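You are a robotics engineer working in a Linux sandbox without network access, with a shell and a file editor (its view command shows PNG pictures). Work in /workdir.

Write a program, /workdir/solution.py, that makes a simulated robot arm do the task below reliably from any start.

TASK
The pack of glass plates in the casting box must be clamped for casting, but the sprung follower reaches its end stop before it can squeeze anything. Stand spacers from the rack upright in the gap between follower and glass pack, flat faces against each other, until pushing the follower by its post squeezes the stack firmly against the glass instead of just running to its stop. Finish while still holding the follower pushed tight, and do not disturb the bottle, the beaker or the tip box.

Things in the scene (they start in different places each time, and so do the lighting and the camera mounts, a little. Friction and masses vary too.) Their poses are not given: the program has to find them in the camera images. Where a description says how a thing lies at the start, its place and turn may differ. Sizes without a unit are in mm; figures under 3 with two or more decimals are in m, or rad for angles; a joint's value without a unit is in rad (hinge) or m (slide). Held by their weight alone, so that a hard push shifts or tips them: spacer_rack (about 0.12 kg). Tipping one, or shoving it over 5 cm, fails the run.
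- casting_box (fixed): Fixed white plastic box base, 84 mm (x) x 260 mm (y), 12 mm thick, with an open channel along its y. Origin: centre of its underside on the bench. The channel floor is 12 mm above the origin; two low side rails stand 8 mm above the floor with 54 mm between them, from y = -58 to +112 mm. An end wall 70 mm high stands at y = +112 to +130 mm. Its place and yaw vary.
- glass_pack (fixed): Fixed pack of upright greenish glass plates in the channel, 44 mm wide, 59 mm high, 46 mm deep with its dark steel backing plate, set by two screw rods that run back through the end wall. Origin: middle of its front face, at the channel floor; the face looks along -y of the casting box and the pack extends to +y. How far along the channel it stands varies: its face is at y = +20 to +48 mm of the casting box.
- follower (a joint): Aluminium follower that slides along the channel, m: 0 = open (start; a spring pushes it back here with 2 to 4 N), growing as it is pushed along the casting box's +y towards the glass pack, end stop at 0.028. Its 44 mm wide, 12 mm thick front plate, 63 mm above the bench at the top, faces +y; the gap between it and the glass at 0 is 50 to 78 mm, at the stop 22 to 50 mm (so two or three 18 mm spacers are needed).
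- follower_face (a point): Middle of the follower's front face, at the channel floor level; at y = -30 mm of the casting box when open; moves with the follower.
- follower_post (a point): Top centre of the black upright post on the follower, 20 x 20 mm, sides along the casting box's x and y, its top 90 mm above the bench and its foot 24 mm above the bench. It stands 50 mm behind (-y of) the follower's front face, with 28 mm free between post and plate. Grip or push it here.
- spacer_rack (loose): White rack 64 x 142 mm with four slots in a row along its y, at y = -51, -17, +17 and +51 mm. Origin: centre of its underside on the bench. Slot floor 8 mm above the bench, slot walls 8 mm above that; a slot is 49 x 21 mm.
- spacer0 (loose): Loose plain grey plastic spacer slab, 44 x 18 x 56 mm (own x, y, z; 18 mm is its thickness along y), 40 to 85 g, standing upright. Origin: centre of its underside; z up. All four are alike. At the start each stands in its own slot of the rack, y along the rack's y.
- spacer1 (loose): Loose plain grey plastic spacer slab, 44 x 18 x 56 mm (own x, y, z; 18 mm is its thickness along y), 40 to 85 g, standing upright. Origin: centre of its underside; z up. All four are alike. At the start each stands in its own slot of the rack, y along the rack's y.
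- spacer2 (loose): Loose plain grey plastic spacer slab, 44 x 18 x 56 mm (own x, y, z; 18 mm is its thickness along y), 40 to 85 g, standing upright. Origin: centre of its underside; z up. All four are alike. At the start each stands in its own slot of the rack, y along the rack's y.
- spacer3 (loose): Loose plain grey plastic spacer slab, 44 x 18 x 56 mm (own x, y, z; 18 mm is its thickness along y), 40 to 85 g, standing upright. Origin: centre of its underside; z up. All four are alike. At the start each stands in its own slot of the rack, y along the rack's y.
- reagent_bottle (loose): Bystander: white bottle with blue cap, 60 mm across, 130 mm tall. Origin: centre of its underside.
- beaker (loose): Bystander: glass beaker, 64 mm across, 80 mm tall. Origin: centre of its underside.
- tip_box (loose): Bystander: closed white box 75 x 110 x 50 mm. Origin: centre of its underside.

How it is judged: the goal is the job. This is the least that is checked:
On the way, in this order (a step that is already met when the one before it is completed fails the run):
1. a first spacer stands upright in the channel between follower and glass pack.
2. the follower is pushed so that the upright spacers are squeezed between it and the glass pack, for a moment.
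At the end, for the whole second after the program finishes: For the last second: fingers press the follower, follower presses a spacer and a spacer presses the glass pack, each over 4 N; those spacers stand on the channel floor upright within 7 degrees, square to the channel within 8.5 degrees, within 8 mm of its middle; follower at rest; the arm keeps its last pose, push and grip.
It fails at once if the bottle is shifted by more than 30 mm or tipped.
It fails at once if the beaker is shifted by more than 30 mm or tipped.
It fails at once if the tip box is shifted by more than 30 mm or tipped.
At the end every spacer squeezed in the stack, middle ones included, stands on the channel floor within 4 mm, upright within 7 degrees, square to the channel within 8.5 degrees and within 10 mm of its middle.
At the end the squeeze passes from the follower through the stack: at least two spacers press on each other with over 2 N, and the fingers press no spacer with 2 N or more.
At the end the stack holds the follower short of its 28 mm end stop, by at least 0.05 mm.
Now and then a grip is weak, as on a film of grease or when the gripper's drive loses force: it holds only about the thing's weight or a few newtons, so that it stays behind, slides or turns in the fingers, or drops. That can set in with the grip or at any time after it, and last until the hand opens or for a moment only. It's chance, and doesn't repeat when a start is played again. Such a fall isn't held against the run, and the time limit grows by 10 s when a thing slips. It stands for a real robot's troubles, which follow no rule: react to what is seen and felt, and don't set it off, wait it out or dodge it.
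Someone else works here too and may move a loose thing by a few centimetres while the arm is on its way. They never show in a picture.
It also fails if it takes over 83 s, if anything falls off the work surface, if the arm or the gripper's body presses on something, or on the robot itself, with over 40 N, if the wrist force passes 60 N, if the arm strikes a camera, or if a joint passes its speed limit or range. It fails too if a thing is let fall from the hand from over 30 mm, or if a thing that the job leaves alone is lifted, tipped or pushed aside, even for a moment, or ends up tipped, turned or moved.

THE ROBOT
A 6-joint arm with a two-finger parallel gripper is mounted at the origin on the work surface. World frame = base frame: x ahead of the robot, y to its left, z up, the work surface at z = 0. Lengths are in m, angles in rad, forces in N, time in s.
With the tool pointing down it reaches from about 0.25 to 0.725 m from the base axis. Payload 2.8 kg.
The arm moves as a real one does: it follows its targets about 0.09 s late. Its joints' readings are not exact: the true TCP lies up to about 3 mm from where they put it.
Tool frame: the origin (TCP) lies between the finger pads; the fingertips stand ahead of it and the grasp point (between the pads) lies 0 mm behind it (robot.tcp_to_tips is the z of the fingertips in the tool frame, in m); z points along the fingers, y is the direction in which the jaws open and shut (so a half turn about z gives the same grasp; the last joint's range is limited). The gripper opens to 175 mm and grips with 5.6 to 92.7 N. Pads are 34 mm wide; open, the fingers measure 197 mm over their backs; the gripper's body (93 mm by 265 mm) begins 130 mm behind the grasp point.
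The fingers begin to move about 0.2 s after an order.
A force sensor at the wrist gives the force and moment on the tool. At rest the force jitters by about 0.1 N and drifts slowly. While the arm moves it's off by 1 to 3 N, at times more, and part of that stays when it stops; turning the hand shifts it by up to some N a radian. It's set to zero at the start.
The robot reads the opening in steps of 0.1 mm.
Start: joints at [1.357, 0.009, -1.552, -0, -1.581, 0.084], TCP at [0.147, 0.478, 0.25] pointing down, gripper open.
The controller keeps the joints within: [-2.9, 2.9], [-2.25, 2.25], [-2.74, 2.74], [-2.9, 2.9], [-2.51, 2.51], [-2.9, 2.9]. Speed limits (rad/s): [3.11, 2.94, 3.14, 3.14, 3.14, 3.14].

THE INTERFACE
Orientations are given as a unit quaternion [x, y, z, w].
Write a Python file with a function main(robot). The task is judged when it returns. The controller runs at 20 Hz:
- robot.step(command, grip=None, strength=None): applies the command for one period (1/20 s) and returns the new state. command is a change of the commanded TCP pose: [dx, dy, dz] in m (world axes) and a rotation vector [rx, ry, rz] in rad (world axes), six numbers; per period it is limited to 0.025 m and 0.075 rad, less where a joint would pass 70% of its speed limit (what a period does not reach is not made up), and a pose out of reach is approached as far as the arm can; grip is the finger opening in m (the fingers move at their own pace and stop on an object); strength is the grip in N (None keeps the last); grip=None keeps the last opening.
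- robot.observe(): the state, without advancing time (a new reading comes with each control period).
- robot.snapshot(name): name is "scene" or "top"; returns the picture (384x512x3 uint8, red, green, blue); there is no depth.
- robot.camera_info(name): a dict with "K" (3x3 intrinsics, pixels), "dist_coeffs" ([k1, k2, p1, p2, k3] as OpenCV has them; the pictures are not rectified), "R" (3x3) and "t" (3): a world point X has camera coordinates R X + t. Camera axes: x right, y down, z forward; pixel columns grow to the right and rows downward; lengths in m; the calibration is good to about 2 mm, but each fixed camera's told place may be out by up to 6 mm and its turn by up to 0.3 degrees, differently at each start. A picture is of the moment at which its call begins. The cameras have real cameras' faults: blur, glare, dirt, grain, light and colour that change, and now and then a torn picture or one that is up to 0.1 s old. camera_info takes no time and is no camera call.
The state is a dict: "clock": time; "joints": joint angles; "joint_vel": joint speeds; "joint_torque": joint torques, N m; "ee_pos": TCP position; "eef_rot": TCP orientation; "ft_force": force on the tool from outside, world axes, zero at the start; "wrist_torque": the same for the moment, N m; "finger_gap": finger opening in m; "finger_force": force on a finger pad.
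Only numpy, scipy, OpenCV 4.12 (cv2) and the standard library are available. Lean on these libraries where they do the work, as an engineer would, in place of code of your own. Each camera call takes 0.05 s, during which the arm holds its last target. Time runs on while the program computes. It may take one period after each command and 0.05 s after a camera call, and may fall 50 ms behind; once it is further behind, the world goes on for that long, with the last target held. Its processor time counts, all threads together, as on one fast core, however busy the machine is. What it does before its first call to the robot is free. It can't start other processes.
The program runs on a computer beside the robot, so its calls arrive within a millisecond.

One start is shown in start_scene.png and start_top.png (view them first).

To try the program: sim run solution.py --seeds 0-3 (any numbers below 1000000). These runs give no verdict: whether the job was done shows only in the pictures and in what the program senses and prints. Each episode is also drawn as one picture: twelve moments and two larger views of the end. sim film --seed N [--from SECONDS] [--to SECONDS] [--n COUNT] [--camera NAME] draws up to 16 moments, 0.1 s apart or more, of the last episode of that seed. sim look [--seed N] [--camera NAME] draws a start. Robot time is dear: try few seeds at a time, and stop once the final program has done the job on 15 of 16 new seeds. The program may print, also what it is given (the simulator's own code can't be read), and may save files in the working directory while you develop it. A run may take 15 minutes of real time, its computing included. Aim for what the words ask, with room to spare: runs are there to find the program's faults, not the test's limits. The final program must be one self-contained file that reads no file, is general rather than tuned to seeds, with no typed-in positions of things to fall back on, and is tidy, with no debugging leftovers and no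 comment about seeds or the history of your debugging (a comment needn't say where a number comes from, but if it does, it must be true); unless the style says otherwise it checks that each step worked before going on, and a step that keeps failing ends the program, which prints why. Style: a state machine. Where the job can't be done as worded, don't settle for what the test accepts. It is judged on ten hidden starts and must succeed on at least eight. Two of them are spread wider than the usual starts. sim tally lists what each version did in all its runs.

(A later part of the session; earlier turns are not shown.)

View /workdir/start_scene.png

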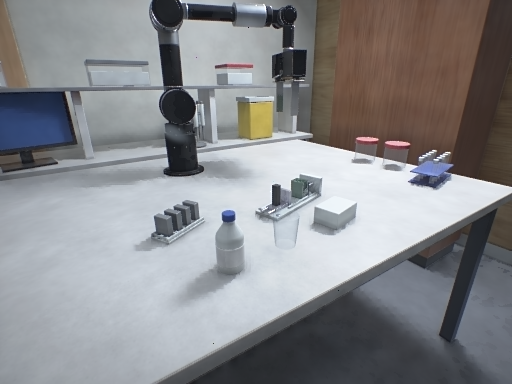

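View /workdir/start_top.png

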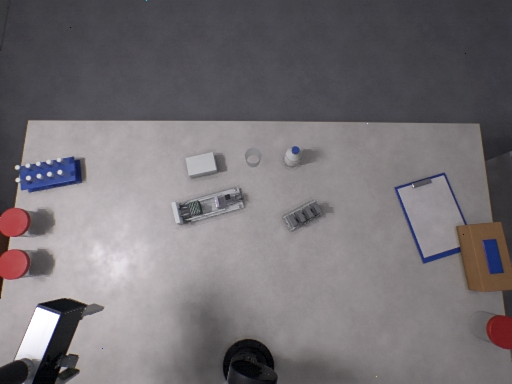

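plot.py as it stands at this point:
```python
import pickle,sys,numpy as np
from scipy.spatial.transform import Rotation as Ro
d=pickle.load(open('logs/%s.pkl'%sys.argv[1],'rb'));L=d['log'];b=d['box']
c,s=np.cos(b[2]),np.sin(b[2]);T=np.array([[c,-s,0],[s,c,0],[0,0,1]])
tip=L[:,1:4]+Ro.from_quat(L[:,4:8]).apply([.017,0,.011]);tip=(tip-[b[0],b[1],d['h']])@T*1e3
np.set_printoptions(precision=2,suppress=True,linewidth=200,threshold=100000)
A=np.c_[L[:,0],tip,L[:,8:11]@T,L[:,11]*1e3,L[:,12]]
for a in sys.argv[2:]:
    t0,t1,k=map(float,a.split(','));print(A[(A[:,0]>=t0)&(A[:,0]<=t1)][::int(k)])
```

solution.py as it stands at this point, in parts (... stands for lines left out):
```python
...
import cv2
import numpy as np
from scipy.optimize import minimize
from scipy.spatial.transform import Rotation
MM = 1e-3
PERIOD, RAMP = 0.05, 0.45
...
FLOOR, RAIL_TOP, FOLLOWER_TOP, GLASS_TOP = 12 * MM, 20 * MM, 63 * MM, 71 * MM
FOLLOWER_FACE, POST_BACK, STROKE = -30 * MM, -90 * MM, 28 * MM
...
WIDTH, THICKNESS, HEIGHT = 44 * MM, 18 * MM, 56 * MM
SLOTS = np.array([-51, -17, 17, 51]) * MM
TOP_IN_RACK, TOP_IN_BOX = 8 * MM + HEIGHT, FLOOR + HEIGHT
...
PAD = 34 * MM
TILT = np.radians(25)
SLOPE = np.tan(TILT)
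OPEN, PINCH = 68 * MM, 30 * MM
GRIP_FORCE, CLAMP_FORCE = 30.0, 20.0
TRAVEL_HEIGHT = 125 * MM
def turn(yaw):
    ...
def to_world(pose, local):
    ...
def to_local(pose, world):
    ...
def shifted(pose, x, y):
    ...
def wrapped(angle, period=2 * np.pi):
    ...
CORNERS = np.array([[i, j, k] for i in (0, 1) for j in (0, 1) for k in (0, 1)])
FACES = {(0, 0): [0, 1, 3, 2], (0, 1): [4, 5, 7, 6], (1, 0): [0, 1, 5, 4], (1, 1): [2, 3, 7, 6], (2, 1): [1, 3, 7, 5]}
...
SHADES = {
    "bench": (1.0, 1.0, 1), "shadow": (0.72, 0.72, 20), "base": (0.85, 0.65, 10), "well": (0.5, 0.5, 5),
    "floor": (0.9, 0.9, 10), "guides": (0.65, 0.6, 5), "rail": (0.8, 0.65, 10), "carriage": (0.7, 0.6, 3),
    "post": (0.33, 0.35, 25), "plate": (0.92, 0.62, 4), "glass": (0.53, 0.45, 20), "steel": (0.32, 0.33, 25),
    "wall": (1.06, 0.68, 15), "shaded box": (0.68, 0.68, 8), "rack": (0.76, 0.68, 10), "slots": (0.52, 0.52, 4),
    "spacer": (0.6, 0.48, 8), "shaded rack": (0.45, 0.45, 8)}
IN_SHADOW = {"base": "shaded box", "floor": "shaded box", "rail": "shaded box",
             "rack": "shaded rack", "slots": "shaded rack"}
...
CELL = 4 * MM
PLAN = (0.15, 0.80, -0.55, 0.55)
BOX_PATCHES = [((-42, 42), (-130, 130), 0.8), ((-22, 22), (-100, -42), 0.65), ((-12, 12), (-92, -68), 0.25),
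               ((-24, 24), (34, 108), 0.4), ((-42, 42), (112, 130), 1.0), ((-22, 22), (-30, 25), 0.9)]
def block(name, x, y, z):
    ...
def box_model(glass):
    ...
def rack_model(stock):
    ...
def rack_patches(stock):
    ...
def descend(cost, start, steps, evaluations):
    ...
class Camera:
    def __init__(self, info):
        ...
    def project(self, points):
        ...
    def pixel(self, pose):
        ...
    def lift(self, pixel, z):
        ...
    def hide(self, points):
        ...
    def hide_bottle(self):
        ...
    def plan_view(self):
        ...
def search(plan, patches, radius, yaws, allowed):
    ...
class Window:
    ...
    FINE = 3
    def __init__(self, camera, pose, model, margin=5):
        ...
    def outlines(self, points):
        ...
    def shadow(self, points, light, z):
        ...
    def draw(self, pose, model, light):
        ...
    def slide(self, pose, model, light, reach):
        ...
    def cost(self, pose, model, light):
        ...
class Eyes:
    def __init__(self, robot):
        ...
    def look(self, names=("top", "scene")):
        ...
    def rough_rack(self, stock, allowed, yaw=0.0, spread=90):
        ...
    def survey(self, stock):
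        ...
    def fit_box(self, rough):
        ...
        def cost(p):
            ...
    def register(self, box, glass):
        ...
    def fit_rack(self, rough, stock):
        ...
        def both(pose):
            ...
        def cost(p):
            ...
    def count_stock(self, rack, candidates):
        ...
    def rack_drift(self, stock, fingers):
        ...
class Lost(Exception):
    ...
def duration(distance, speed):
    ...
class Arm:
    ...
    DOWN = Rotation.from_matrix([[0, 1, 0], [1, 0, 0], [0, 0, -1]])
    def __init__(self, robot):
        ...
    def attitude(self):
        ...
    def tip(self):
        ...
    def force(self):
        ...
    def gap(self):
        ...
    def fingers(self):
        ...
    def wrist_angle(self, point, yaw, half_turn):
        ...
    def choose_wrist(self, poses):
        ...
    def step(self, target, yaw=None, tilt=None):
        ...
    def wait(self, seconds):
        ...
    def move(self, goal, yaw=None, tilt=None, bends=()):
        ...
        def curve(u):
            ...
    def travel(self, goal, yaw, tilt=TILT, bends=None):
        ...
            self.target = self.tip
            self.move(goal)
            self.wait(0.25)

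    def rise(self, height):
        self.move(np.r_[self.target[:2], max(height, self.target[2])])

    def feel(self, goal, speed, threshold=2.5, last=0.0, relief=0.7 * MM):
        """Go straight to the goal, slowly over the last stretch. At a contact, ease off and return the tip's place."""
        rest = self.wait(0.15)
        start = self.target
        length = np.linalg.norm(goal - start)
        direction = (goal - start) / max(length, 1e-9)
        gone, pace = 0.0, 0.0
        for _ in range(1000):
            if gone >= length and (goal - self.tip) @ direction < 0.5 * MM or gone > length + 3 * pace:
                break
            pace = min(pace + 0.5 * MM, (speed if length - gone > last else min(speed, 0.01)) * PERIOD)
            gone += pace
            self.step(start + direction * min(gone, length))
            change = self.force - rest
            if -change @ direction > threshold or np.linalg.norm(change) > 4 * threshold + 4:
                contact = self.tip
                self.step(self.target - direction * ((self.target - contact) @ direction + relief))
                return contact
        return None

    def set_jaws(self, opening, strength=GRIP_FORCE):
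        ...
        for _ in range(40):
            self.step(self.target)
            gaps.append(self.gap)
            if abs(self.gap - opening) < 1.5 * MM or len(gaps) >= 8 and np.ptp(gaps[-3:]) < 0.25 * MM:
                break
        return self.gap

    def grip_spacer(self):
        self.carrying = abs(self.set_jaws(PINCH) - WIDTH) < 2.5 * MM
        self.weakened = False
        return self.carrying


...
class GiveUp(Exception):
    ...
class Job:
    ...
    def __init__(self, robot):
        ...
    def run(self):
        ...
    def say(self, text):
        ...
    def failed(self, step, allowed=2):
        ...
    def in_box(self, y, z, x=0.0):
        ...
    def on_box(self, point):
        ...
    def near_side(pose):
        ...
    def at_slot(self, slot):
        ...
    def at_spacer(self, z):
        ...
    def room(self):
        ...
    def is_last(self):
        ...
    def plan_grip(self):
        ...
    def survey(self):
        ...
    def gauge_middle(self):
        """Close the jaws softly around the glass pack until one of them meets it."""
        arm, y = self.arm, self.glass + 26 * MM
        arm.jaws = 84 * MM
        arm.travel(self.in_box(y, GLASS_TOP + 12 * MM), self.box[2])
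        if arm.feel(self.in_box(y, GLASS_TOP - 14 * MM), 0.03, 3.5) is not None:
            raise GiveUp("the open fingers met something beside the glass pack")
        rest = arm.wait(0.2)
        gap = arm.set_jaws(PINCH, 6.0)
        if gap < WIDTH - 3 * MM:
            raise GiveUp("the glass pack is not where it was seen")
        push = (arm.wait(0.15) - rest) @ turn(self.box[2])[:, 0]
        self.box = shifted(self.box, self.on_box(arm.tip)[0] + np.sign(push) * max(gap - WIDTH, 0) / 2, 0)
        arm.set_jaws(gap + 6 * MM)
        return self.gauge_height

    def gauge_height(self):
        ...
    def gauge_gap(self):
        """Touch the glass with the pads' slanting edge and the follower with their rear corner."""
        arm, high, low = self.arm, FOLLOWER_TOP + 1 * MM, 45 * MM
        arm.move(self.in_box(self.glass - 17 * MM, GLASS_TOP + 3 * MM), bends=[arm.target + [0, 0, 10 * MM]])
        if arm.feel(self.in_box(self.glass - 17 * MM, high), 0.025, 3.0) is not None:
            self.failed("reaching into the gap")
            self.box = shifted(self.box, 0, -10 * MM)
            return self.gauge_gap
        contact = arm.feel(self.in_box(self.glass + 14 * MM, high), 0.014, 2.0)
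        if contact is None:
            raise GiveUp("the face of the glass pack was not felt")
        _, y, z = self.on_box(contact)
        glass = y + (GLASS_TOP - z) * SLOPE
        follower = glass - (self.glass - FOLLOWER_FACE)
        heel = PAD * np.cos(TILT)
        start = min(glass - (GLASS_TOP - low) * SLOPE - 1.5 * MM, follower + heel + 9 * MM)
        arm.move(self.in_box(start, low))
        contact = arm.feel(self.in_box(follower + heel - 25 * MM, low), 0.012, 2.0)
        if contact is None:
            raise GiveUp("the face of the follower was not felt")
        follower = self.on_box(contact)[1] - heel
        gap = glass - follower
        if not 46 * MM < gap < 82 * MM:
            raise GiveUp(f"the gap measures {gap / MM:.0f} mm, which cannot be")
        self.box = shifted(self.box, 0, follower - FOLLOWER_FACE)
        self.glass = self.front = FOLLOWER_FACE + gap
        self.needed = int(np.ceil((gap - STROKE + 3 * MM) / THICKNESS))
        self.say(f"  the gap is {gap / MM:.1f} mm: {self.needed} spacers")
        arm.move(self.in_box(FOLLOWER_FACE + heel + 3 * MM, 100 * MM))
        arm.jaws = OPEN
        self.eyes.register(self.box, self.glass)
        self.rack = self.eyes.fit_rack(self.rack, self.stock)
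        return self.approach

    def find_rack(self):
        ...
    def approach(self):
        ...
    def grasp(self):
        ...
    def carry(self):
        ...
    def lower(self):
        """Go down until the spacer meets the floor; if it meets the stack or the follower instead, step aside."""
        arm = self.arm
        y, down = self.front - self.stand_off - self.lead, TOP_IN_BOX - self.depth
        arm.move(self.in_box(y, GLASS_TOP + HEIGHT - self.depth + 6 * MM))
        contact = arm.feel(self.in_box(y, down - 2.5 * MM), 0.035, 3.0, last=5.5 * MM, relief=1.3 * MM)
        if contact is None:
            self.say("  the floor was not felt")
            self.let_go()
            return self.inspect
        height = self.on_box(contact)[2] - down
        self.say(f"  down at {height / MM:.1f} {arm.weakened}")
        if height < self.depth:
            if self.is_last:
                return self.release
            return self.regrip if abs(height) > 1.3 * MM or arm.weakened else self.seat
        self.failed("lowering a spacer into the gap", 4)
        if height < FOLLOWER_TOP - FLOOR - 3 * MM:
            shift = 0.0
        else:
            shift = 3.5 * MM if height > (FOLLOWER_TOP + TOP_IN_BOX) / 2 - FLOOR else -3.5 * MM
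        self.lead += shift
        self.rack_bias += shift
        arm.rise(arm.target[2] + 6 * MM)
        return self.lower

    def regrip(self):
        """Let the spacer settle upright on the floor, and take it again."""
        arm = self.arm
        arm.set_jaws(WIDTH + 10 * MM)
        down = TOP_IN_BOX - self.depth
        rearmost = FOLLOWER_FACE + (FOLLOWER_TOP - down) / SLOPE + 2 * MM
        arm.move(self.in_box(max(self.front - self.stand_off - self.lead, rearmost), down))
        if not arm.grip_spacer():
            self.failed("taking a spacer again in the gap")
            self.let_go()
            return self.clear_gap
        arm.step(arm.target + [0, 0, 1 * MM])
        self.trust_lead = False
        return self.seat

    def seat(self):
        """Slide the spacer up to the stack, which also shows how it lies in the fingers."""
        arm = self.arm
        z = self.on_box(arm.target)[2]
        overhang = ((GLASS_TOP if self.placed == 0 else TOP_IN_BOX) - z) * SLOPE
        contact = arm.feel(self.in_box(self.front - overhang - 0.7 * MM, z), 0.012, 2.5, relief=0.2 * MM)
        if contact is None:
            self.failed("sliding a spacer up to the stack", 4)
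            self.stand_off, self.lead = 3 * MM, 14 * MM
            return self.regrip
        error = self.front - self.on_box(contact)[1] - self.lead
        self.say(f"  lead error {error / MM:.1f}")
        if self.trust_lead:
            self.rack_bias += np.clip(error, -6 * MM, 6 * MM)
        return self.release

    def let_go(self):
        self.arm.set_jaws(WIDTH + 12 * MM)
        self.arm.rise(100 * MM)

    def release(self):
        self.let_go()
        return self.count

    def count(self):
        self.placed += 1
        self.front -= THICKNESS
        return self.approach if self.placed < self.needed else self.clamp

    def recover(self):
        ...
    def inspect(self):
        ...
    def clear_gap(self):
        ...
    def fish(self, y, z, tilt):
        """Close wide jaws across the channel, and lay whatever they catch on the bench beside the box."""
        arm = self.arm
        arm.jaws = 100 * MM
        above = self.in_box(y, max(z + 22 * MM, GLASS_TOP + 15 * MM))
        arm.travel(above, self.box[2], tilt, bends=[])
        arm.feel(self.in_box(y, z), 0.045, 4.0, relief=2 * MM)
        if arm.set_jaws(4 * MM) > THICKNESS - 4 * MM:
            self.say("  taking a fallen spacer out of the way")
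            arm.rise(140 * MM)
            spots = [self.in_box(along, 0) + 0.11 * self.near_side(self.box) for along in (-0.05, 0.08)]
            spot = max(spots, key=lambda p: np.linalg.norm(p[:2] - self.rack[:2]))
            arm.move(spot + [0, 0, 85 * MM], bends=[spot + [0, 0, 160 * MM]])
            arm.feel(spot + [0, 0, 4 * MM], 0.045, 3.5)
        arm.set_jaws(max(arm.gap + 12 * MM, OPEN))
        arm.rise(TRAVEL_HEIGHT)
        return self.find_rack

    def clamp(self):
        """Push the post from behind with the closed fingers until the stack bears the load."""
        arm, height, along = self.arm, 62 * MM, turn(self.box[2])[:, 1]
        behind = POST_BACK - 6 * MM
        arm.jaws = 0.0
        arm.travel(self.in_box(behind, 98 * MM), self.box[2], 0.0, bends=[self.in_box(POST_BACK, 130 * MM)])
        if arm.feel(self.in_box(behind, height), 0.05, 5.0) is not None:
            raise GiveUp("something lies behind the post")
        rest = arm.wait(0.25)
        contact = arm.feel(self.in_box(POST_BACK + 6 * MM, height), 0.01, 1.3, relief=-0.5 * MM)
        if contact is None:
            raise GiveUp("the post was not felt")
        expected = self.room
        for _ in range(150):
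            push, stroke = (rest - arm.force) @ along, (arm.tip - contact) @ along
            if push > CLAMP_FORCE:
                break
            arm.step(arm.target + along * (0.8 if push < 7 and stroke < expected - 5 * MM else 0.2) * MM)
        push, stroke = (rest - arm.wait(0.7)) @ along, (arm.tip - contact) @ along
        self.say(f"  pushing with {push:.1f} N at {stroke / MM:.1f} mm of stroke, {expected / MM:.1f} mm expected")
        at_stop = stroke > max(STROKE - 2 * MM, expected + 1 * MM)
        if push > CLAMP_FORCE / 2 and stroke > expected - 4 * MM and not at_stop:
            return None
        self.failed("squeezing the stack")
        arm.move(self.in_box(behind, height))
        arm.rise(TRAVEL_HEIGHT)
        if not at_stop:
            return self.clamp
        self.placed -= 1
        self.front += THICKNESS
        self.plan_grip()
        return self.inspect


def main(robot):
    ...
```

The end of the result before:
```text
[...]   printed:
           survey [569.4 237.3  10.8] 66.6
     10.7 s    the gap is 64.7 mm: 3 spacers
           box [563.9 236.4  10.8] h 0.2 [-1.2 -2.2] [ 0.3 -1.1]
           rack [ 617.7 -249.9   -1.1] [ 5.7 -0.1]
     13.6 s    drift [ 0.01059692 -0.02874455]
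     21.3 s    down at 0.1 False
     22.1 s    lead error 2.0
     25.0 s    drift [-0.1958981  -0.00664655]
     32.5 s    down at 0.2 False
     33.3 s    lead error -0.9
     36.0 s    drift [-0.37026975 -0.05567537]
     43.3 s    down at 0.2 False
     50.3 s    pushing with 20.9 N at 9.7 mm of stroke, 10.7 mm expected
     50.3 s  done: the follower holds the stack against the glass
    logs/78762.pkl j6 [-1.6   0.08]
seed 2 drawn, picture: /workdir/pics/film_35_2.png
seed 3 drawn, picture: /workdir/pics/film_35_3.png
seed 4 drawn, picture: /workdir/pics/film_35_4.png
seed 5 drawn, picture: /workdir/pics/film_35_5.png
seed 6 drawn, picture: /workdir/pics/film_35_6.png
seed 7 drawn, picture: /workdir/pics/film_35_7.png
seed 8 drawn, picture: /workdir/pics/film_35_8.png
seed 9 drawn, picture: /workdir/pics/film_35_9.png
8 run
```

```bash
cd /workdir; sim tally | tail -2; python3 plot.py 7625 8,11.2,2; python3 plot.py 95302 20.9,21.8,1 31.3,32.3,1 40.2,43.3,2; python3 plot.py 48050 32.6,33.5,1 37,43.3,4;  python3 - <<'E'
import pickle,glob,numpy as np
for f in sorted(glob.glob('logs/*.pkl')):
    L=pickle.load(open(f,'rb'))['log'];n=np.linalg.norm(L[:,8:11],axis=1);print(f,[(round(L[i,0],1),int(n[i])) for i in range(1,len(n)-1) if n[i]>12 and n[i]>=n[i-1] and n[i]>n[i+1] and L[i,0]<L[-1,0]-2])
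E
```

```text
version 5, dev.py: 8 runs, on seeds 2-9; peak wrist force 38 N, highest fall 2 mm, largest shift of a thing to be left alone 3 mm
The program as it stands hasn't run.
[[  8.03  -0.24  43.99  70.93  -1.37   1.84   7.64   9.98   3.63]
 [  8.12  -0.28  43.69  70.97  -0.13   8.04   5.68   9.98   3.23]
 [  8.22  -1.62  36.09  72.31   0.35   1.98  -0.05   9.98   0.  ]
 [  8.32  -1.79  19.99  73.77  -0.4   -0.87   0.95   9.98   0.  ]
 [  8.43  -1.01   7.45  73.98  -0.23  -1.6    0.13   9.98   0.  ]
 [  8.53  -0.64   4.89  73.95  -0.34   0.45  -0.03   9.98   0.  ]
 [  8.62  -0.39   4.98  73.93  -0.35   0.02   0.15   9.98   0.  ]
 [  8.72   0.3    4.97  73.84  -0.09  -0.15   0.49   9.98   0.  ]
 [  8.82   0.77   5.51  72.73  -0.32   0.02   0.05   9.98   0.  ]
 [  8.93   0.92   6.05  70.81  -0.41  -0.02   0.32   9.98   0.  ]
 [  9.03   0.68   6.4   67.66   0.07   0.32   0.2    9.98   0.  ]
 [  9.12   0.13   6.58  65.02  -0.17  -0.02  -0.62   9.98   0.  ]
 [  9.22   0.01   6.58  64.43  -0.3   -0.37  -0.3    9.98   0.  ]
 [  9.32   0.09   6.61  64.45  -0.2   -0.49  -0.22   9.98   0.  ]
 [  9.43   0.14   6.87  64.46  -0.08  -0.73  -0.21   9.98   0.  ]
 [  9.53   0.45   8.03  64.43  -0.29  -0.38  -0.13   9.98   0.  ]
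 [  9.62   0.92   9.55  64.45  -0.19  -0.27   0.04   9.98   0.  ]
 [  9.72   1.25  11.01  64.29  -0.41   0.06  -0.24   9.98   0.  ]
 [  9.82   1.08  12.33  64.23  -0.29  -0.22   0.02   9.98   0.  ]
 [  9.93   0.71  13.53  64.32  -0.66   0.14  -0.06   9.98   0.  ]
 [ 10.03   0.47  14.76  64.38  -0.2    0.13  -0.14   9.98   0.  ]
 [ 10.12   0.33  16.05  64.44  -0.29   0.14   0.35   9.98   0.  ]
 [ 10.22   0.23  17.37  64.49  -0.28  -0.39   0.44   9.98   0.  ]
 [ 10.32   0.07  18.98  64.31  -0.49  -0.25  -0.29   9.98   0.1 ]
 [ 10.43  -0.02  19.43  64.3    2.77 -13.64  -3.11   9.98   5.31]
 [ 10.53  -0.06  19.35  64.2    2.69  -9.45   0.61   9.98   4.37]
 [ 10.62   0.21  18.1   61.68  -0.8   -2.56   9.41   9.98   3.02]
 [ 10.72   0.26  14.25  53.27   0.55  -3.29   6.49   9.98   2.88]
 [ 10.82  -0.81  11.35  46.96   0.82  -3.62   5.63   9.98   2.77]
 [ 10.93  -0.94  10.99  46.12  -0.51  -2.77   6.5    9.98   2.56]
 [ 11.03  -0.93  10.93  46.1   -1.11  -1.89   5.47   9.98   2.03]
 [ 11.12  -0.6   10.54  45.68  -0.18  -1.02   0.4    9.98   0.15]]
[[20.91  0.22 16.35 51.69 -0.07 -0.19 -0.39 43.58 30.  ]
 [20.96  0.27 16.06 51.48 -0.26  0.43  6.15 43.58 30.01]
 [21.01  0.34 15.93 51.51 -1.07  1.03  7.41 43.58 30.01]
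 [21.06  0.33 15.94 51.51 -1.04  1.26  7.41 43.58 30.01]
 [21.11  0.31 15.91 51.45 -1.08  1.18  7.39 43.58 30.01]
 [21.16  0.31 15.93 51.49 -0.97  1.17  7.26 43.58 30.01]
 [21.21  0.32 15.95 51.47 -0.98  1.08  7.39 43.58 30.01]
 [21.26  0.29 15.93 51.47 -0.94  1.12  7.37 43.58 30.01]
 [21.31  0.31 15.94 51.48 -0.97  1.09  7.35 43.58 30.01]
 [21.36  0.27 15.96 51.47 -0.36  0.75  6.81 43.58 30.01]
 [21.41  0.25 16.23 51.51  0.39 -0.15  6.01 43.58 30.01]
 [21.46  0.21 16.55 51.54  0.96 -1.84  6.02 43.58 30.02]
 [21.51  0.18 16.81 51.56  0.16 -0.51  3.63 43.58 30.01]
 [21.56  0.16 16.77 51.55  0.58 -0.89  3.41 43.58 30.01]
 [21.61  0.16 16.7  51.56  0.84 -0.36  2.36 43.58 30.  ]
 [21.66  0.15 16.67 51.54  0.86 -0.16  2.3  43.58 30.  ]
 [21.71  0.11 16.67 51.53  0.85  0.    2.18 43.58 30.  ]
 [21.76 -0.03 16.62 51.55  0.25 -0.14  0.29 49.04  0.  ]]
[[31.31  0.17  1.99 52.66  0.19 -0.19 -0.41 43.68 29.99]
 [31.36  0.19  2.03 52.2   0.23 -0.22 -0.63 43.68 29.99]
 [31.41  0.19  2.02 51.7   0.05  0.04 -0.49 43.68 29.99]
 [31.46  0.22  1.82 51.44 -0.55  1.36  7.07 43.68 30.  ]
 [31.51  0.24  1.69 51.41 -1.27  2.3   8.65 43.68 30.  ]
 [31.56  0.24  1.68 51.43 -1.18  2.38  8.72 43.68 30.  ]
 [31.61  0.28  1.7  51.45 -1.18  2.31  8.59 43.68 30.  ]
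 [31.66  0.28  1.69 51.46 -1.01  2.32  8.76 43.68 30.  ]
 [31.71  0.26  1.69 51.44 -0.96  2.25  8.66 43.68 30.  ]
 [31.76  0.26  1.69 51.43 -1.02  2.37  8.57 43.68 30.  ]
 [31.81  0.25  1.69 51.44 -1.03  2.33  8.69 43.68 30.  ]
 [31.86  0.22  1.69 51.43 -0.34  2.49  8.1  43.68 30.  ]
 [31.91  0.23  1.77 51.45  0.35  0.77  7.01 43.68 30.  ]
 [31.96  0.19  1.97 51.48  1.06 -0.93  5.98 43.68 30.01]
 [32.01  0.15  2.14 51.47  0.76 -1.56  5.18 43.68 30.01]
 [32.06  0.11  1.94 51.46  1.63  0.79  4.48 43.68 30.  ]
 [32.11  0.01  1.55 51.45  0.72  0.68  4.19 43.68 30.  ]
 [32.16 -0.02  1.38 51.48  0.68  1.07  4.08 43.68 29.99]
 [32.21 -0.03  1.39 51.45  0.87  1.05  3.72 43.68 29.99]
 [32.26 -0.06  1.4  51.43  0.47  0.06  0.18 49.14  0.  ]]
[[ 40.21   0.23  -8.16 112.33   0.04  -0.41  -0.69  43.68  30.  ]
 [ 40.31   0.09  -8.2  108.61   0.12   0.44  -0.86  43.68  30.  ]
 [ 40.41   0.07  -8.19 105.09   0.19  -0.16  -0.81  43.68  30.  ]
 [ 40.51   0.7   -9.42 104.19  -1.47   2.03  17.27  43.68  30.01]
 [ 40.61   0.66  -9.43 104.37  -0.25   0.34   4.98  43.68  30.  ]
 [ 40.71  -0.39  -9.42 106.24  -0.52  -0.22  -0.91  43.68  30.  ]
 [ 40.81  -0.28  -9.04 109.66  -0.07   0.27  -0.85  43.68  30.  ]
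 [ 40.91  -0.54  -8.41 113.96   0.15  -0.16  -1.24  43.68  30.  ]
 [ 41.01   0.23  -6.62 118.46   0.25   0.06   0.5   43.68  30.  ]
 [ 41.11   0.38  -5.73 119.47   0.    -0.4   -0.54  43.68  30.  ]
 [ 41.21   0.3   -5.43 119.44   0.11  -0.48  -0.6   43.68  30.  ]
 [ 41.31   0.32  -5.29 119.36  -0.19  -0.45   0.14  43.68  30.  ]
 [ 41.41   0.83  -4.79 116.85  -0.26  -0.26  -0.14  43.68  30.  ]
 [ 41.51   0.32  -4.57 112.11   0.21  -0.23  -0.5   43.68  30.  ]
 [ 41.61  -0.15  -4.37 107.43  -0.11  -0.04  -0.85  43.68  30.  ]
 [ 41.71  -0.32  -4.23 103.36  -0.09   0.09  -0.61  43.68  30.  ]
 [ 41.81  -0.17  -4.48  99.85   0.08  -0.36  -1.05  43.68  30.  ]
 [ 41.91  -0.09  -4.65  96.35  -0.19   0.12  -0.36  43.68  30.  ]
 [ 42.01  -0.02  -4.73  92.88  -0.12  -0.11  -0.42  43.68  30.  ]
 [ 42.11   0.    -4.8   89.37  -0.24   0.11  -0.63  43.68  30.  ]
 [ 42.21  -0.01  -4.81  85.83   0.24  -0.18  -0.62  43.68  30.  ]
 [ 42.31   0.03  -4.85  82.34   0.06  -0.03  -0.03  43.68  30.  ]
 [ 42.41   0.07  -4.85  78.88   0.37  -0.21  -0.42  43.68  30.  ]
 [ 42.51   0.07  -4.82  75.36   0.14  -0.04  -0.46  43.68  30.  ]
 [ 42.61   0.09  -4.8   71.91   0.31  -0.41  -0.77  43.68  30.  ]
 [ 42.71   0.09  -4.78  68.38  -0.3   -0.39  -0.68  43.68  30.  ]
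 [ 42.81   0.12  -4.8   64.93  -0.1   -0.02   0.47  43.68  30.  ]
 [ 42.91   0.09  -5.07  62.21   0.84  -0.18   3.31  43.68  30.  ]
 [ 43.01   0.07  -5.07  62.2    0.59  -0.2    3.61  43.68  30.  ]
 [ 43.11  -0.3   -5.15  62.42  -0.52  -0.09  -1.22  43.68  30.  ]
 [ 43.21  -0.73  -5.41  62.98  -0.3   -0.13  -0.32  53.55   0.  ]]
[[32.62  0.19 11.71 52.25  0.    0.32 -0.41 43.68 29.95]
 [32.67  0.25 11.58 51.92 -0.34  0.85  5.07 43.68 29.99]
 [32.73  0.25 11.37 51.88 -0.69  1.57  5.92 43.68 29.99]
 [32.77  0.28 11.41 51.91 -0.74  1.52  6.06 43.68 29.99]
 [32.83  0.25 11.41 51.88 -0.76  1.49  6.18 43.68 29.99]
 [32.88  0.25 11.42 51.86 -0.72  1.47  6.07 43.68 29.99]
 [32.92  0.27 11.37 51.9  -0.69  1.48  6.06 43.68 29.99]
 [32.98  0.22 11.38 51.88 -0.66  1.6   5.98 43.68 29.99]
 [33.02  0.25 11.39 51.89 -0.67  1.54  6.02 43.68 29.99]
 [33.08  0.23 11.36 51.9  -0.71  1.53  6.04 43.68 29.99]
 [33.12  0.22 11.43 51.89 -0.16  1.19  5.66 43.68 29.99]
 [33.17  0.18 11.61 51.9   0.31  0.21  5.12 43.68 30.  ]
 [33.23  0.18 11.98 51.95  0.74 -1.06  4.86 43.68 30.  ]
 [33.27  0.02 12.21 51.97  0.71  0.02  3.35 43.68 29.99]
 [33.33  0.01 12.13 51.96  0.99  0.29  2.89 43.68 29.98]
 [33.38 -0.1  11.95 51.93  0.58  0.68  1.99 43.68 29.96]
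 [33.42 -0.1  11.92 51.93  0.64  0.96  1.58 43.68 29.96]
 [33.48 -0.11 11.92 51.93  0.63  0.81  1.55 43.68 29.96]]
[[  37.02 -148.8   437.24   59.57    0.32    0.3     0.03   68.04    0.  ]
 [  37.23 -148.84  437.19   52.46    0.04    0.26   -0.46   68.04    0.  ]
 [  37.42 -149.02  436.96   47.99    0.23    0.57   -0.46   68.04    0.  ]
 [  37.62 -149.01  437.02   47.98    0.4     0.46   -0.15   62.48    0.  ]
 [  37.83 -149.    437.05   47.97    0.15    0.37    0.14   43.79   30.  ]
 [  38.02 -149.02  437.     47.97    0.05    0.43    0.18   43.79   30.  ]
 [  38.23 -149.31  436.6    51.67    0.18   -0.11   -0.44   43.79   29.99]
 [  38.42 -148.99  436.98   58.42    0.76    0.64   -1.99   43.79   29.99]
 [  38.62 -149.4   436.68   88.76   -0.06   -0.03   -1.24   43.79   29.99]
 [  38.83 -148.49  438.68  122.58   -0.42    0.3     1.76   43.79   29.99]
 [  39.02 -151.76  437.21  123.67    2.36    2.14   -0.42   43.79   29.99]
 [  39.23 -176.11  405.28  122.08   -3.12    4.22   -1.12   43.79   29.99]
 [  39.42 -176.69  325.55  124.45   -1.45   -0.58    0.08   43.79   29.99]
 [  39.62 -159.92  241.07  124.69    0.63    1.12   -1.27   43.79   29.99]
 [  39.83 -133.69  159.46  124.67   -1.46    0.78   -0.76   43.79   29.99]
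 [  40.02  -98.39   81.51  124.79   -0.77   -0.31   -1.27   43.79   29.99]
 [  40.23  -46.86   17.82  125.57    0.87   -3.05   -0.51   43.79   29.99]
 [  40.42   -7.2    -0.83  122.89    2.29   -0.65   -0.7    43.79   29.99]
 [  40.62   -1.86   -0.4   122.87    0.26    0.19   -0.7    43.79   29.99]
 [  40.83   -0.37   -0.7   123.3    -0.06   -0.15   -0.79   43.79   29.99]
 [  41.02    1.44   -1.22  119.61   -0.26    0.17   -0.98   43.68   30.  ]
 [  41.23    0.72   -1.7   117.14    0.36   -0.08   -0.31   43.68   30.  ]
 [  41.42    0.18   -1.77  110.19    0.18   -0.12   -0.75   43.68   30.  ]
 [  41.62    0.04   -1.79  102.93    0.19    0.26   -0.7    43.68   30.  ]
 [  41.83    0.09   -1.77   96.      0.31    0.36   -0.57   43.68   30.  ]
 [  42.02    0.06   -1.79   88.98   -0.29    0.13   -0.41   43.68   30.  ]
 [  42.23    0.05   -1.82   81.97    0.31    0.23   -0.57   43.68   30.  ]
 [  42.42    0.09   -1.8    75.      0.13    0.4    -0.7    43.68   30.  ]
 [  42.62    0.07   -1.8    67.99    0.4    -0.03   -0.44   43.68   30.  ]
 [  42.83    0.08   -1.8    60.98    0.64    0.12   -0.57   43.68   30.  ]
 [  43.02   -0.17   -1.81   54.5     0.16    0.35   -1.2    43.68   30.  ]
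 [  43.23   -0.01   -2.25   54.28   -0.8     1.76    6.63   43.68   30.  ]]
logs/19938.pkl [(np.float64(5.0), 13), (np.float64(7.5), 14), (np.float64(9.9), 12), (np.float64(11.1), 14), (np.float64(21.7), 15), (np.float64(21.9), 15)]
logs/37073.pkl [(np.float64(4.8), 18), (np.float64(54.6), 14), (np.float64(54.7), 14), (np.float64(54.8), 15)]
logs/38933.pkl [(np.float64(5.1), 15)]
logs/4796.pkl [(np.float64(5.2), 14), (np.float64(5.3), 12)]
logs/48050.pkl [(np.float64(5.6), 17), (np.float64(5.8), 15), (np.float64(6.1), 27), (np.float64(10.5), 12)]
logs/51125.pkl [(np.float64(6.2), 14), (np.float64(6.5), 13), (np.float64(6.6), 20), (np.float64(6.8), 17), (np.float64(59.3), 12), (np.float64(60.2), 15)]
logs/7229.pkl [(np.float64(4.8), 18), (np.float64(5.1), 14), (np.float64(5.3), 14)]
logs/7625.pkl [(np.float64(5.6), 13)]
logs/78762.pkl [(np.float64(4.7), 13), (np.float64(5.0), 23), (np.float64(5.1), 22)]
logs/95302.pkl [(np.float64(5.2), 15), (np.float64(5.6), 23), (np.float64(40.5), 21)]
```

```bash
cd /workdir; python3 - <<'E'
s=open('solution.py').read()
def rep(a,b):
    global s
    assert s.count(a)==1,(s.count(a),a); s=s.replace(a,b)
def between(a,b,new):
    global s
    i=s.index(a);j=s.index(b,i); s=s[:i]+new+s[j:]
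between("    def feel(self","    def grip_spacer",'''    def feel(self, goal, speed, threshold=2.5, last=0.0, relief=1 * MM):
        """Go straight to the goal, slowly over the last stretch, unless something is in the way.

        Returns the tip's place at the contact, after backing off from it by `relief` if that is given.
        """
        rest = self.wait(0.15)
        start = self.target
        length = np.linalg.norm(goal - start)
        direction = (goal - start) / max(length, 1e-9)
        gone = pace = 0.0
        while gone <= length + 3 * pace:
            pace = min(pace + 0.5 * MM, (speed if length - gone > last else min(speed, 0.01)) * PERIOD)
            gone += pace
            self.step(start + direction * min(gone, length))
            change = self.force - rest
            if -change @ direction > threshold or np.linalg.norm(change) > 4 * threshold + 4:
                contact = self.tip
                if relief is not None:
                    self.unload(self.target - direction * ((self.target - contact) @ direction), direction, rest, relief)
                return contact
        return None

    def unload(self, contact, direction, rest, relief):
        """Friction in the joints keeps the arm pressing after a small retreat, so aim further back until it lets up."""
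        for back in np.linspace(2.5, 5, 8) * MM:
            self.step(contact - direction * back)
            if (rest - self.force) @ direction < 1.2:
                break
        self.step(contact - direction * relief)

    def set_jaws(self, opening, strength=None):
        """Open, or close gently, and wait until the fingers stand still; returns their gap."""
        self.carrying = False
        self.strength = strength or self.strength
        gaps, self.jaws = [], self.gap
        for _ in range(50):
            self.jaws = max(opening, self.jaws - (5 if strength else 50) * MM)
            self.step(self.target)
            gaps.append(self.gap)
            stalled = len(gaps) >= 8 and np.ptp(gaps[-3:]) < 0.25 * MM
            if abs(self.gap - opening) < 1.5 * MM or stalled:
                break
        self.jaws = opening
        return self.gap

''')
rep("self.set_jaws(PINCH) - WIDTH","self.set_jaws(PINCH, GRIP_FORCE) - WIDTH")
rep("arm.set_jaws(4 * MM) >","arm.set_jaws(4 * MM, GRIP_FORCE) >")
rep('"""Open, or close gently, and wait until the fingers stand still; returns their gap."""','"""Move the fingers, gently if a strength of grip is given, until they stand still; returns their gap."""')
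rep("arm.set_jaws(gap + 6 * MM)","arm.set_jaws(gap + 10 * MM)")
rep("FOLLOWER_TOP + 1 * MM, 45 * MM","FOLLOWER_TOP + 1 * MM, 46 * MM")
rep('''SLOPE - 1.5 * MM, follower + heel + 9 * MM)
        arm.move(self.in_box(start, low))''','''SLOPE - 3 * MM, follower + heel + 8 * MM)
        arm.move(self.in_box(start, low), bends=[self.in_box(start, high)])''')
rep("last=5.5 * MM, relief=1.3 * MM)","last=5.5 * MM)")
rep("0.012, 2.5, relief=0.2 * MM)","0.012, 2.5, relief=0.4 * MM)")
rep("1.3, relief=-0.5 * MM)","1.3, relief=None)")
rep("        arm.step(arm.target + [0, 0, 1 * MM])\n","        arm.move(arm.target + [0, 0, 1.5 * MM])\n")
rep("self.rack_bias += np.clip(error, -6 * MM, 6 * MM)","self.rack_bias += np.clip(error, -6 * MM, 6 * MM) / (self.placed + 1)")
rep('''    def release(self):
        self.let_go()
''','''    def release(self):
        self.arm.step(self.arm.target - [0, 0, 1 * MM])
        self.let_go()
''')
open('solution.py','w').write(s)
E
cat solution.py devwrap.py > dev.py; sim run dev.py --seeds 2,6,10,11,12,13,14,15 > out.txt; grep -vE "s  (survey|gauge.*|approach|grasp|carry|lower|seat|release|count|clamp)$|drawn" out.txt; sim tally | tail -2
```

```text
seed 2: ran (54.78 s, 1.02 s of it while the program computed)
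  peaks (forces smoothed over 0.04 s; joint_speed as a share of its limit): {'wrist_N': 22.43, 'joint_speed': 0.51}
  printed:
           survey [ 462.5 -197.5  -15.3] 65.8
     12.1 s    the gap is 66.6 mm: 3 spacers
           box [ 456.9 -201.4  -15.3] h -0.3 [-1.4 -1.3] [1.6 0.3]
           rack [608.6 202.3 -12. ] [-5.6  3.1]
     14.6 s    drift [ 0.03975109 -0.28647291]
     22.2 s    down at -0.5 False
     23.1 s    lead error 2.9
     25.7 s    drift [ 0.418003   -0.24276445]
     33.5 s    down at -0.6 False
     34.3 s    lead error 0.1
     37.0 s    drift [ 0.0214654  -0.20381685]
     39.1 s    failed at getting a firm grip
     46.2 s    down at -0.6 False
     53.4 s    pushing with 21.4 N at 11.9 mm of stroke, 12.6 mm expected
     53.4 s  done: the follower holds the stack against the glass
    logs/95302.pkl j6 [-1.85  0.08]
seed 6: ran (43.57 s, 1.32 s of it while the program computed)
  peaks (forces smoothed over 0.04 s; joint_speed as a share of its limit): {'wrist_N': 21.98, 'joint_speed': 0.38}
  printed:
           survey [ 587.2 -218.8   -4.8] 53.5
     12.5 s    the gap is 52.7 mm: 2 spacers
           box [ 588.6 -219.1   -4.8] h -0.0 [0.1 0.3] [0.4 0.2]
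           rack [466.2 288.1  22.9] [-2.9 -0.2]
     15.2 s    drift [-0.15190594 -0.00908046]
     23.0 s    down at -0.1 False
     23.9 s    lead error 2.2
     26.7 s    drift [0.59724728 0.12904791]
     34.6 s    down at -0.1 False
     42.1 s    pushing with 20.8 N at 15.5 mm of stroke, 16.7 mm expected
     42.1 s  done: the follower holds the stack against the glass
    logs/7625.pkl j6 [-1.94  0.08]
seed 10: ran (53.19 s, 1.84 s of it while the program computed)
  peaks (forces smoothed over 0.04 s; joint_speed as a share of its limit): {'wrist_N': 21.19, 'joint_speed': 0.39}
  printed:
           survey [ 548.7 -189.5  -13.1] 75.0
     12.8 s    the gap is 74.0 mm: 3 spacers
           box [ 550.4 -193.4  -13.1] h -0.1 [-0.6  0.6] [ 2.3 -0. ]
           rack [484.7  89.4   4.1] [-3.7  0.9]
     15.0 s    drift [-0.01437377 -0.08339177]
     22.4 s    down at 0.1 False
     23.3 s    lead error 2.7
     25.7 s    drift [-0.01581481 -0.07859191]
     33.1 s    down at 0.1 False
     34.1 s    lead error -1.3
     36.5 s    drift [-0.02313648  0.05886497]
     44.1 s    down at 0.1 False
     51.7 s    pushing with 20.6 N at 19.1 mm of stroke, 20.0 mm expected
     51.7 s  done: the follower holds the stack against the glass
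    logs/39418.pkl j6 [-1.8   0.08]
seed 11: ran (65.58 s, 1.57 s of it while the program computed)
  peaks (forces smoothed over 0.04 s; joint_speed as a share of its limit): {'wrist_N': 21.44, 'joint_speed': 0.39}
  printed:
           survey [ 527.5 -234.7  -19. ] 59.8
     13.2 s    the gap is 61.5 mm: 3 spacers
           box [ 528.6 -234.7  -19. ] h 0.1 [ 0.4 -1. ] [-1.1  0.5]
           rack [445.2 220.3   7.1] [-1.7 -8.1]
     15.8 s    drift [-0.23161416  0.02502701]
     23.4 s    down at 0.1 False
     24.8 s    failed at sliding a spacer up to the stack
     24.8 s  regrip
     27.0 s    failed at sliding a spacer up to the stack
     27.0 s  regrip
     29.0 s    lead error 0.5
     31.7 s    drift [-0.4416856  -0.05203957]
     39.5 s    down at 0.0 False
     40.5 s    failed at sliding a spacer up to the stack
     40.5 s  regrip
     42.9 s    lead error -5.0
     45.7 s    drift [-0.35603437 -0.1032748 ]
     51.8 s    down at 50.7 False
     51.8 s    failed at lowering a spacer into the gap
     53.2 s    down at 50.7 False
     53.2 s    failed at lowering a spacer into the gap
     54.7 s    down at 50.5 False
     54.7 s    failed at lowering a spacer into the gap
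     57.4 s    down at 7.7 False
     64.2 s    pushing with 20.8 N at 6.3 mm of stroke, 7.5 mm expected
     64.2 s  done: the follower holds the stack against the glass
    logs/65699.pkl j6 [-1.78  0.08]
seed 12: ran (41.41 s, 1.06 s of it while the program computed)
  peaks (forces smoothed over 0.04 s; joint_speed as a share of its limit): {'wrist_N': 21.05, 'joint_speed': 0.38}
  printed:
           survey [511.8 197.7 -12.9] 51.5
     11.1 s    the gap is 51.2 mm: 2 spacers
           box [512.7 193.1 -12.9] h 0.2 [-1.2  0.3] [0.9 1.9]
           rack [ 548.8 -147.7   -2.4] [ 3.  -2.7]
     13.7 s    drift [ 0.14572241 -0.19471503]
     21.5 s    down at 0.2 False
     22.7 s    lead error -1.3
     25.2 s    drift [0.12005624 0.03925695]
     32.8 s    down at 0.2 False
     40.1 s    pushing with 20.9 N at 14.0 mm of stroke, 15.2 mm expected
     40.1 s  done: the follower holds the stack against the glass
    logs/27092.pkl j6 [-1.41  0.08]
seed 13: ran (44.07 s, 1.67 s of it while the program computed)
  peaks (forces smoothed over 0.04 s; joint_speed as a share of its limit): {'wrist_N': 21.57, 'joint_speed': 0.43}
  printed:
           survey [538.2 277.2  -9.7] 61.8
     11.4 s    the gap is 59.1 mm: 2 spacers
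           box [536.2 273.7  -9.7] h 0.3 [-1.7 -1.4] [-0.1  0.3]
           rack [ 549.6 -266.9  -22.4] [0.9 1.7]
     14.4 s    drift [ 0.04790586 -0.01195885]
     22.6 s    down at 0.1 False
     23.7 s    lead error -0.1
     26.7 s    drift [0.02328469 0.16865712]
     34.8 s    down at 0.1 False
     42.8 s    pushing with 20.6 N at 22.2 mm of stroke, 23.1 mm expected
     42.8 s  done: the follower holds the stack against the glass
    logs/75619.pkl j6 [-1.3   0.08]
seed 14: ran (54.33 s, 1.63 s of it while the program computed)
  peaks (forces smoothed over 0.04 s; joint_speed as a share of its limit): {'wrist_N': 23.26, 'joint_speed': 0.38}
  printed:
           survey [478.8 238.3  15. ] 71.7
     11.8 s    the gap is 71.8 mm: 3 spacers
           box [482.1 232.4  15. ] h 0.0 [-1.8  0.7] [ 0.4 -0.5]
           rack [ 475.4 -127.3   21.9] [2.3 0.1]
     14.4 s    drift [-0.02873815 -0.31954458]
     22.1 s    down at 0.8 False
     23.0 s    lead error 3.4
     25.6 s    drift [ 0.08397764 -0.36283851]
     27.8 s    failed at getting a firm grip
     34.7 s    down at 1.0 False
     35.6 s    lead error -1.1
     38.1 s    drift [0.11753412 0.08281316]
     45.6 s    down at 0.7 False
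     53.0 s    pushing with 21.6 N at 17.2 mm of stroke, 17.8 mm expected
     53.0 s  done: the follower holds the stack against the glass
    logs/42488.pkl j6 [-1.77  0.08]
seed 15: ran (54.23 s, 1.18 s of it while the program computed)
  peaks (forces smoothed over 0.04 s; joint_speed as a share of its limit): {'wrist_N': 21.8, 'joint_speed': 0.41}
  printed:
           survey [ 503.  -292.   -17.5] 72.2
     12.8 s    the gap is 72.7 mm: 3 spacers
           box [ 502.1 -294.   -17.5] h -0.2 [-0.8 -0.4] [0.3 1.2]
           rack [620.9  79.2 -12.2] [-2.   1.2]
     15.1 s    drift [-0.00832958 -0.07018327]
     22.7 s    down at -0.3 False
     23.8 s    lead error -0.5
     26.3 s    drift [ 0.00928836 -0.12440601]
     33.9 s    down at -0.4 False
     34.8 s    lead error -0.8
     37.4 s    drift [ 0.0461453  -0.00181537]
     45.2 s    down at -0.4 False
     52.9 s    pushing with 20.5 N at 18.2 mm of stroke, 18.7 mm expected
     52.9 s  done: the follower holds the stack against the glass
    logs/76946.pkl j6 [-1.91  0.08]
8 run
version 6, dev.py: 8 runs, on seeds 2,6,10-15; peak wrist force 23 N, highest fall 3 mm, largest shift of a thing to be left alone 2 mm
The program as it stands hasn't run.
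```

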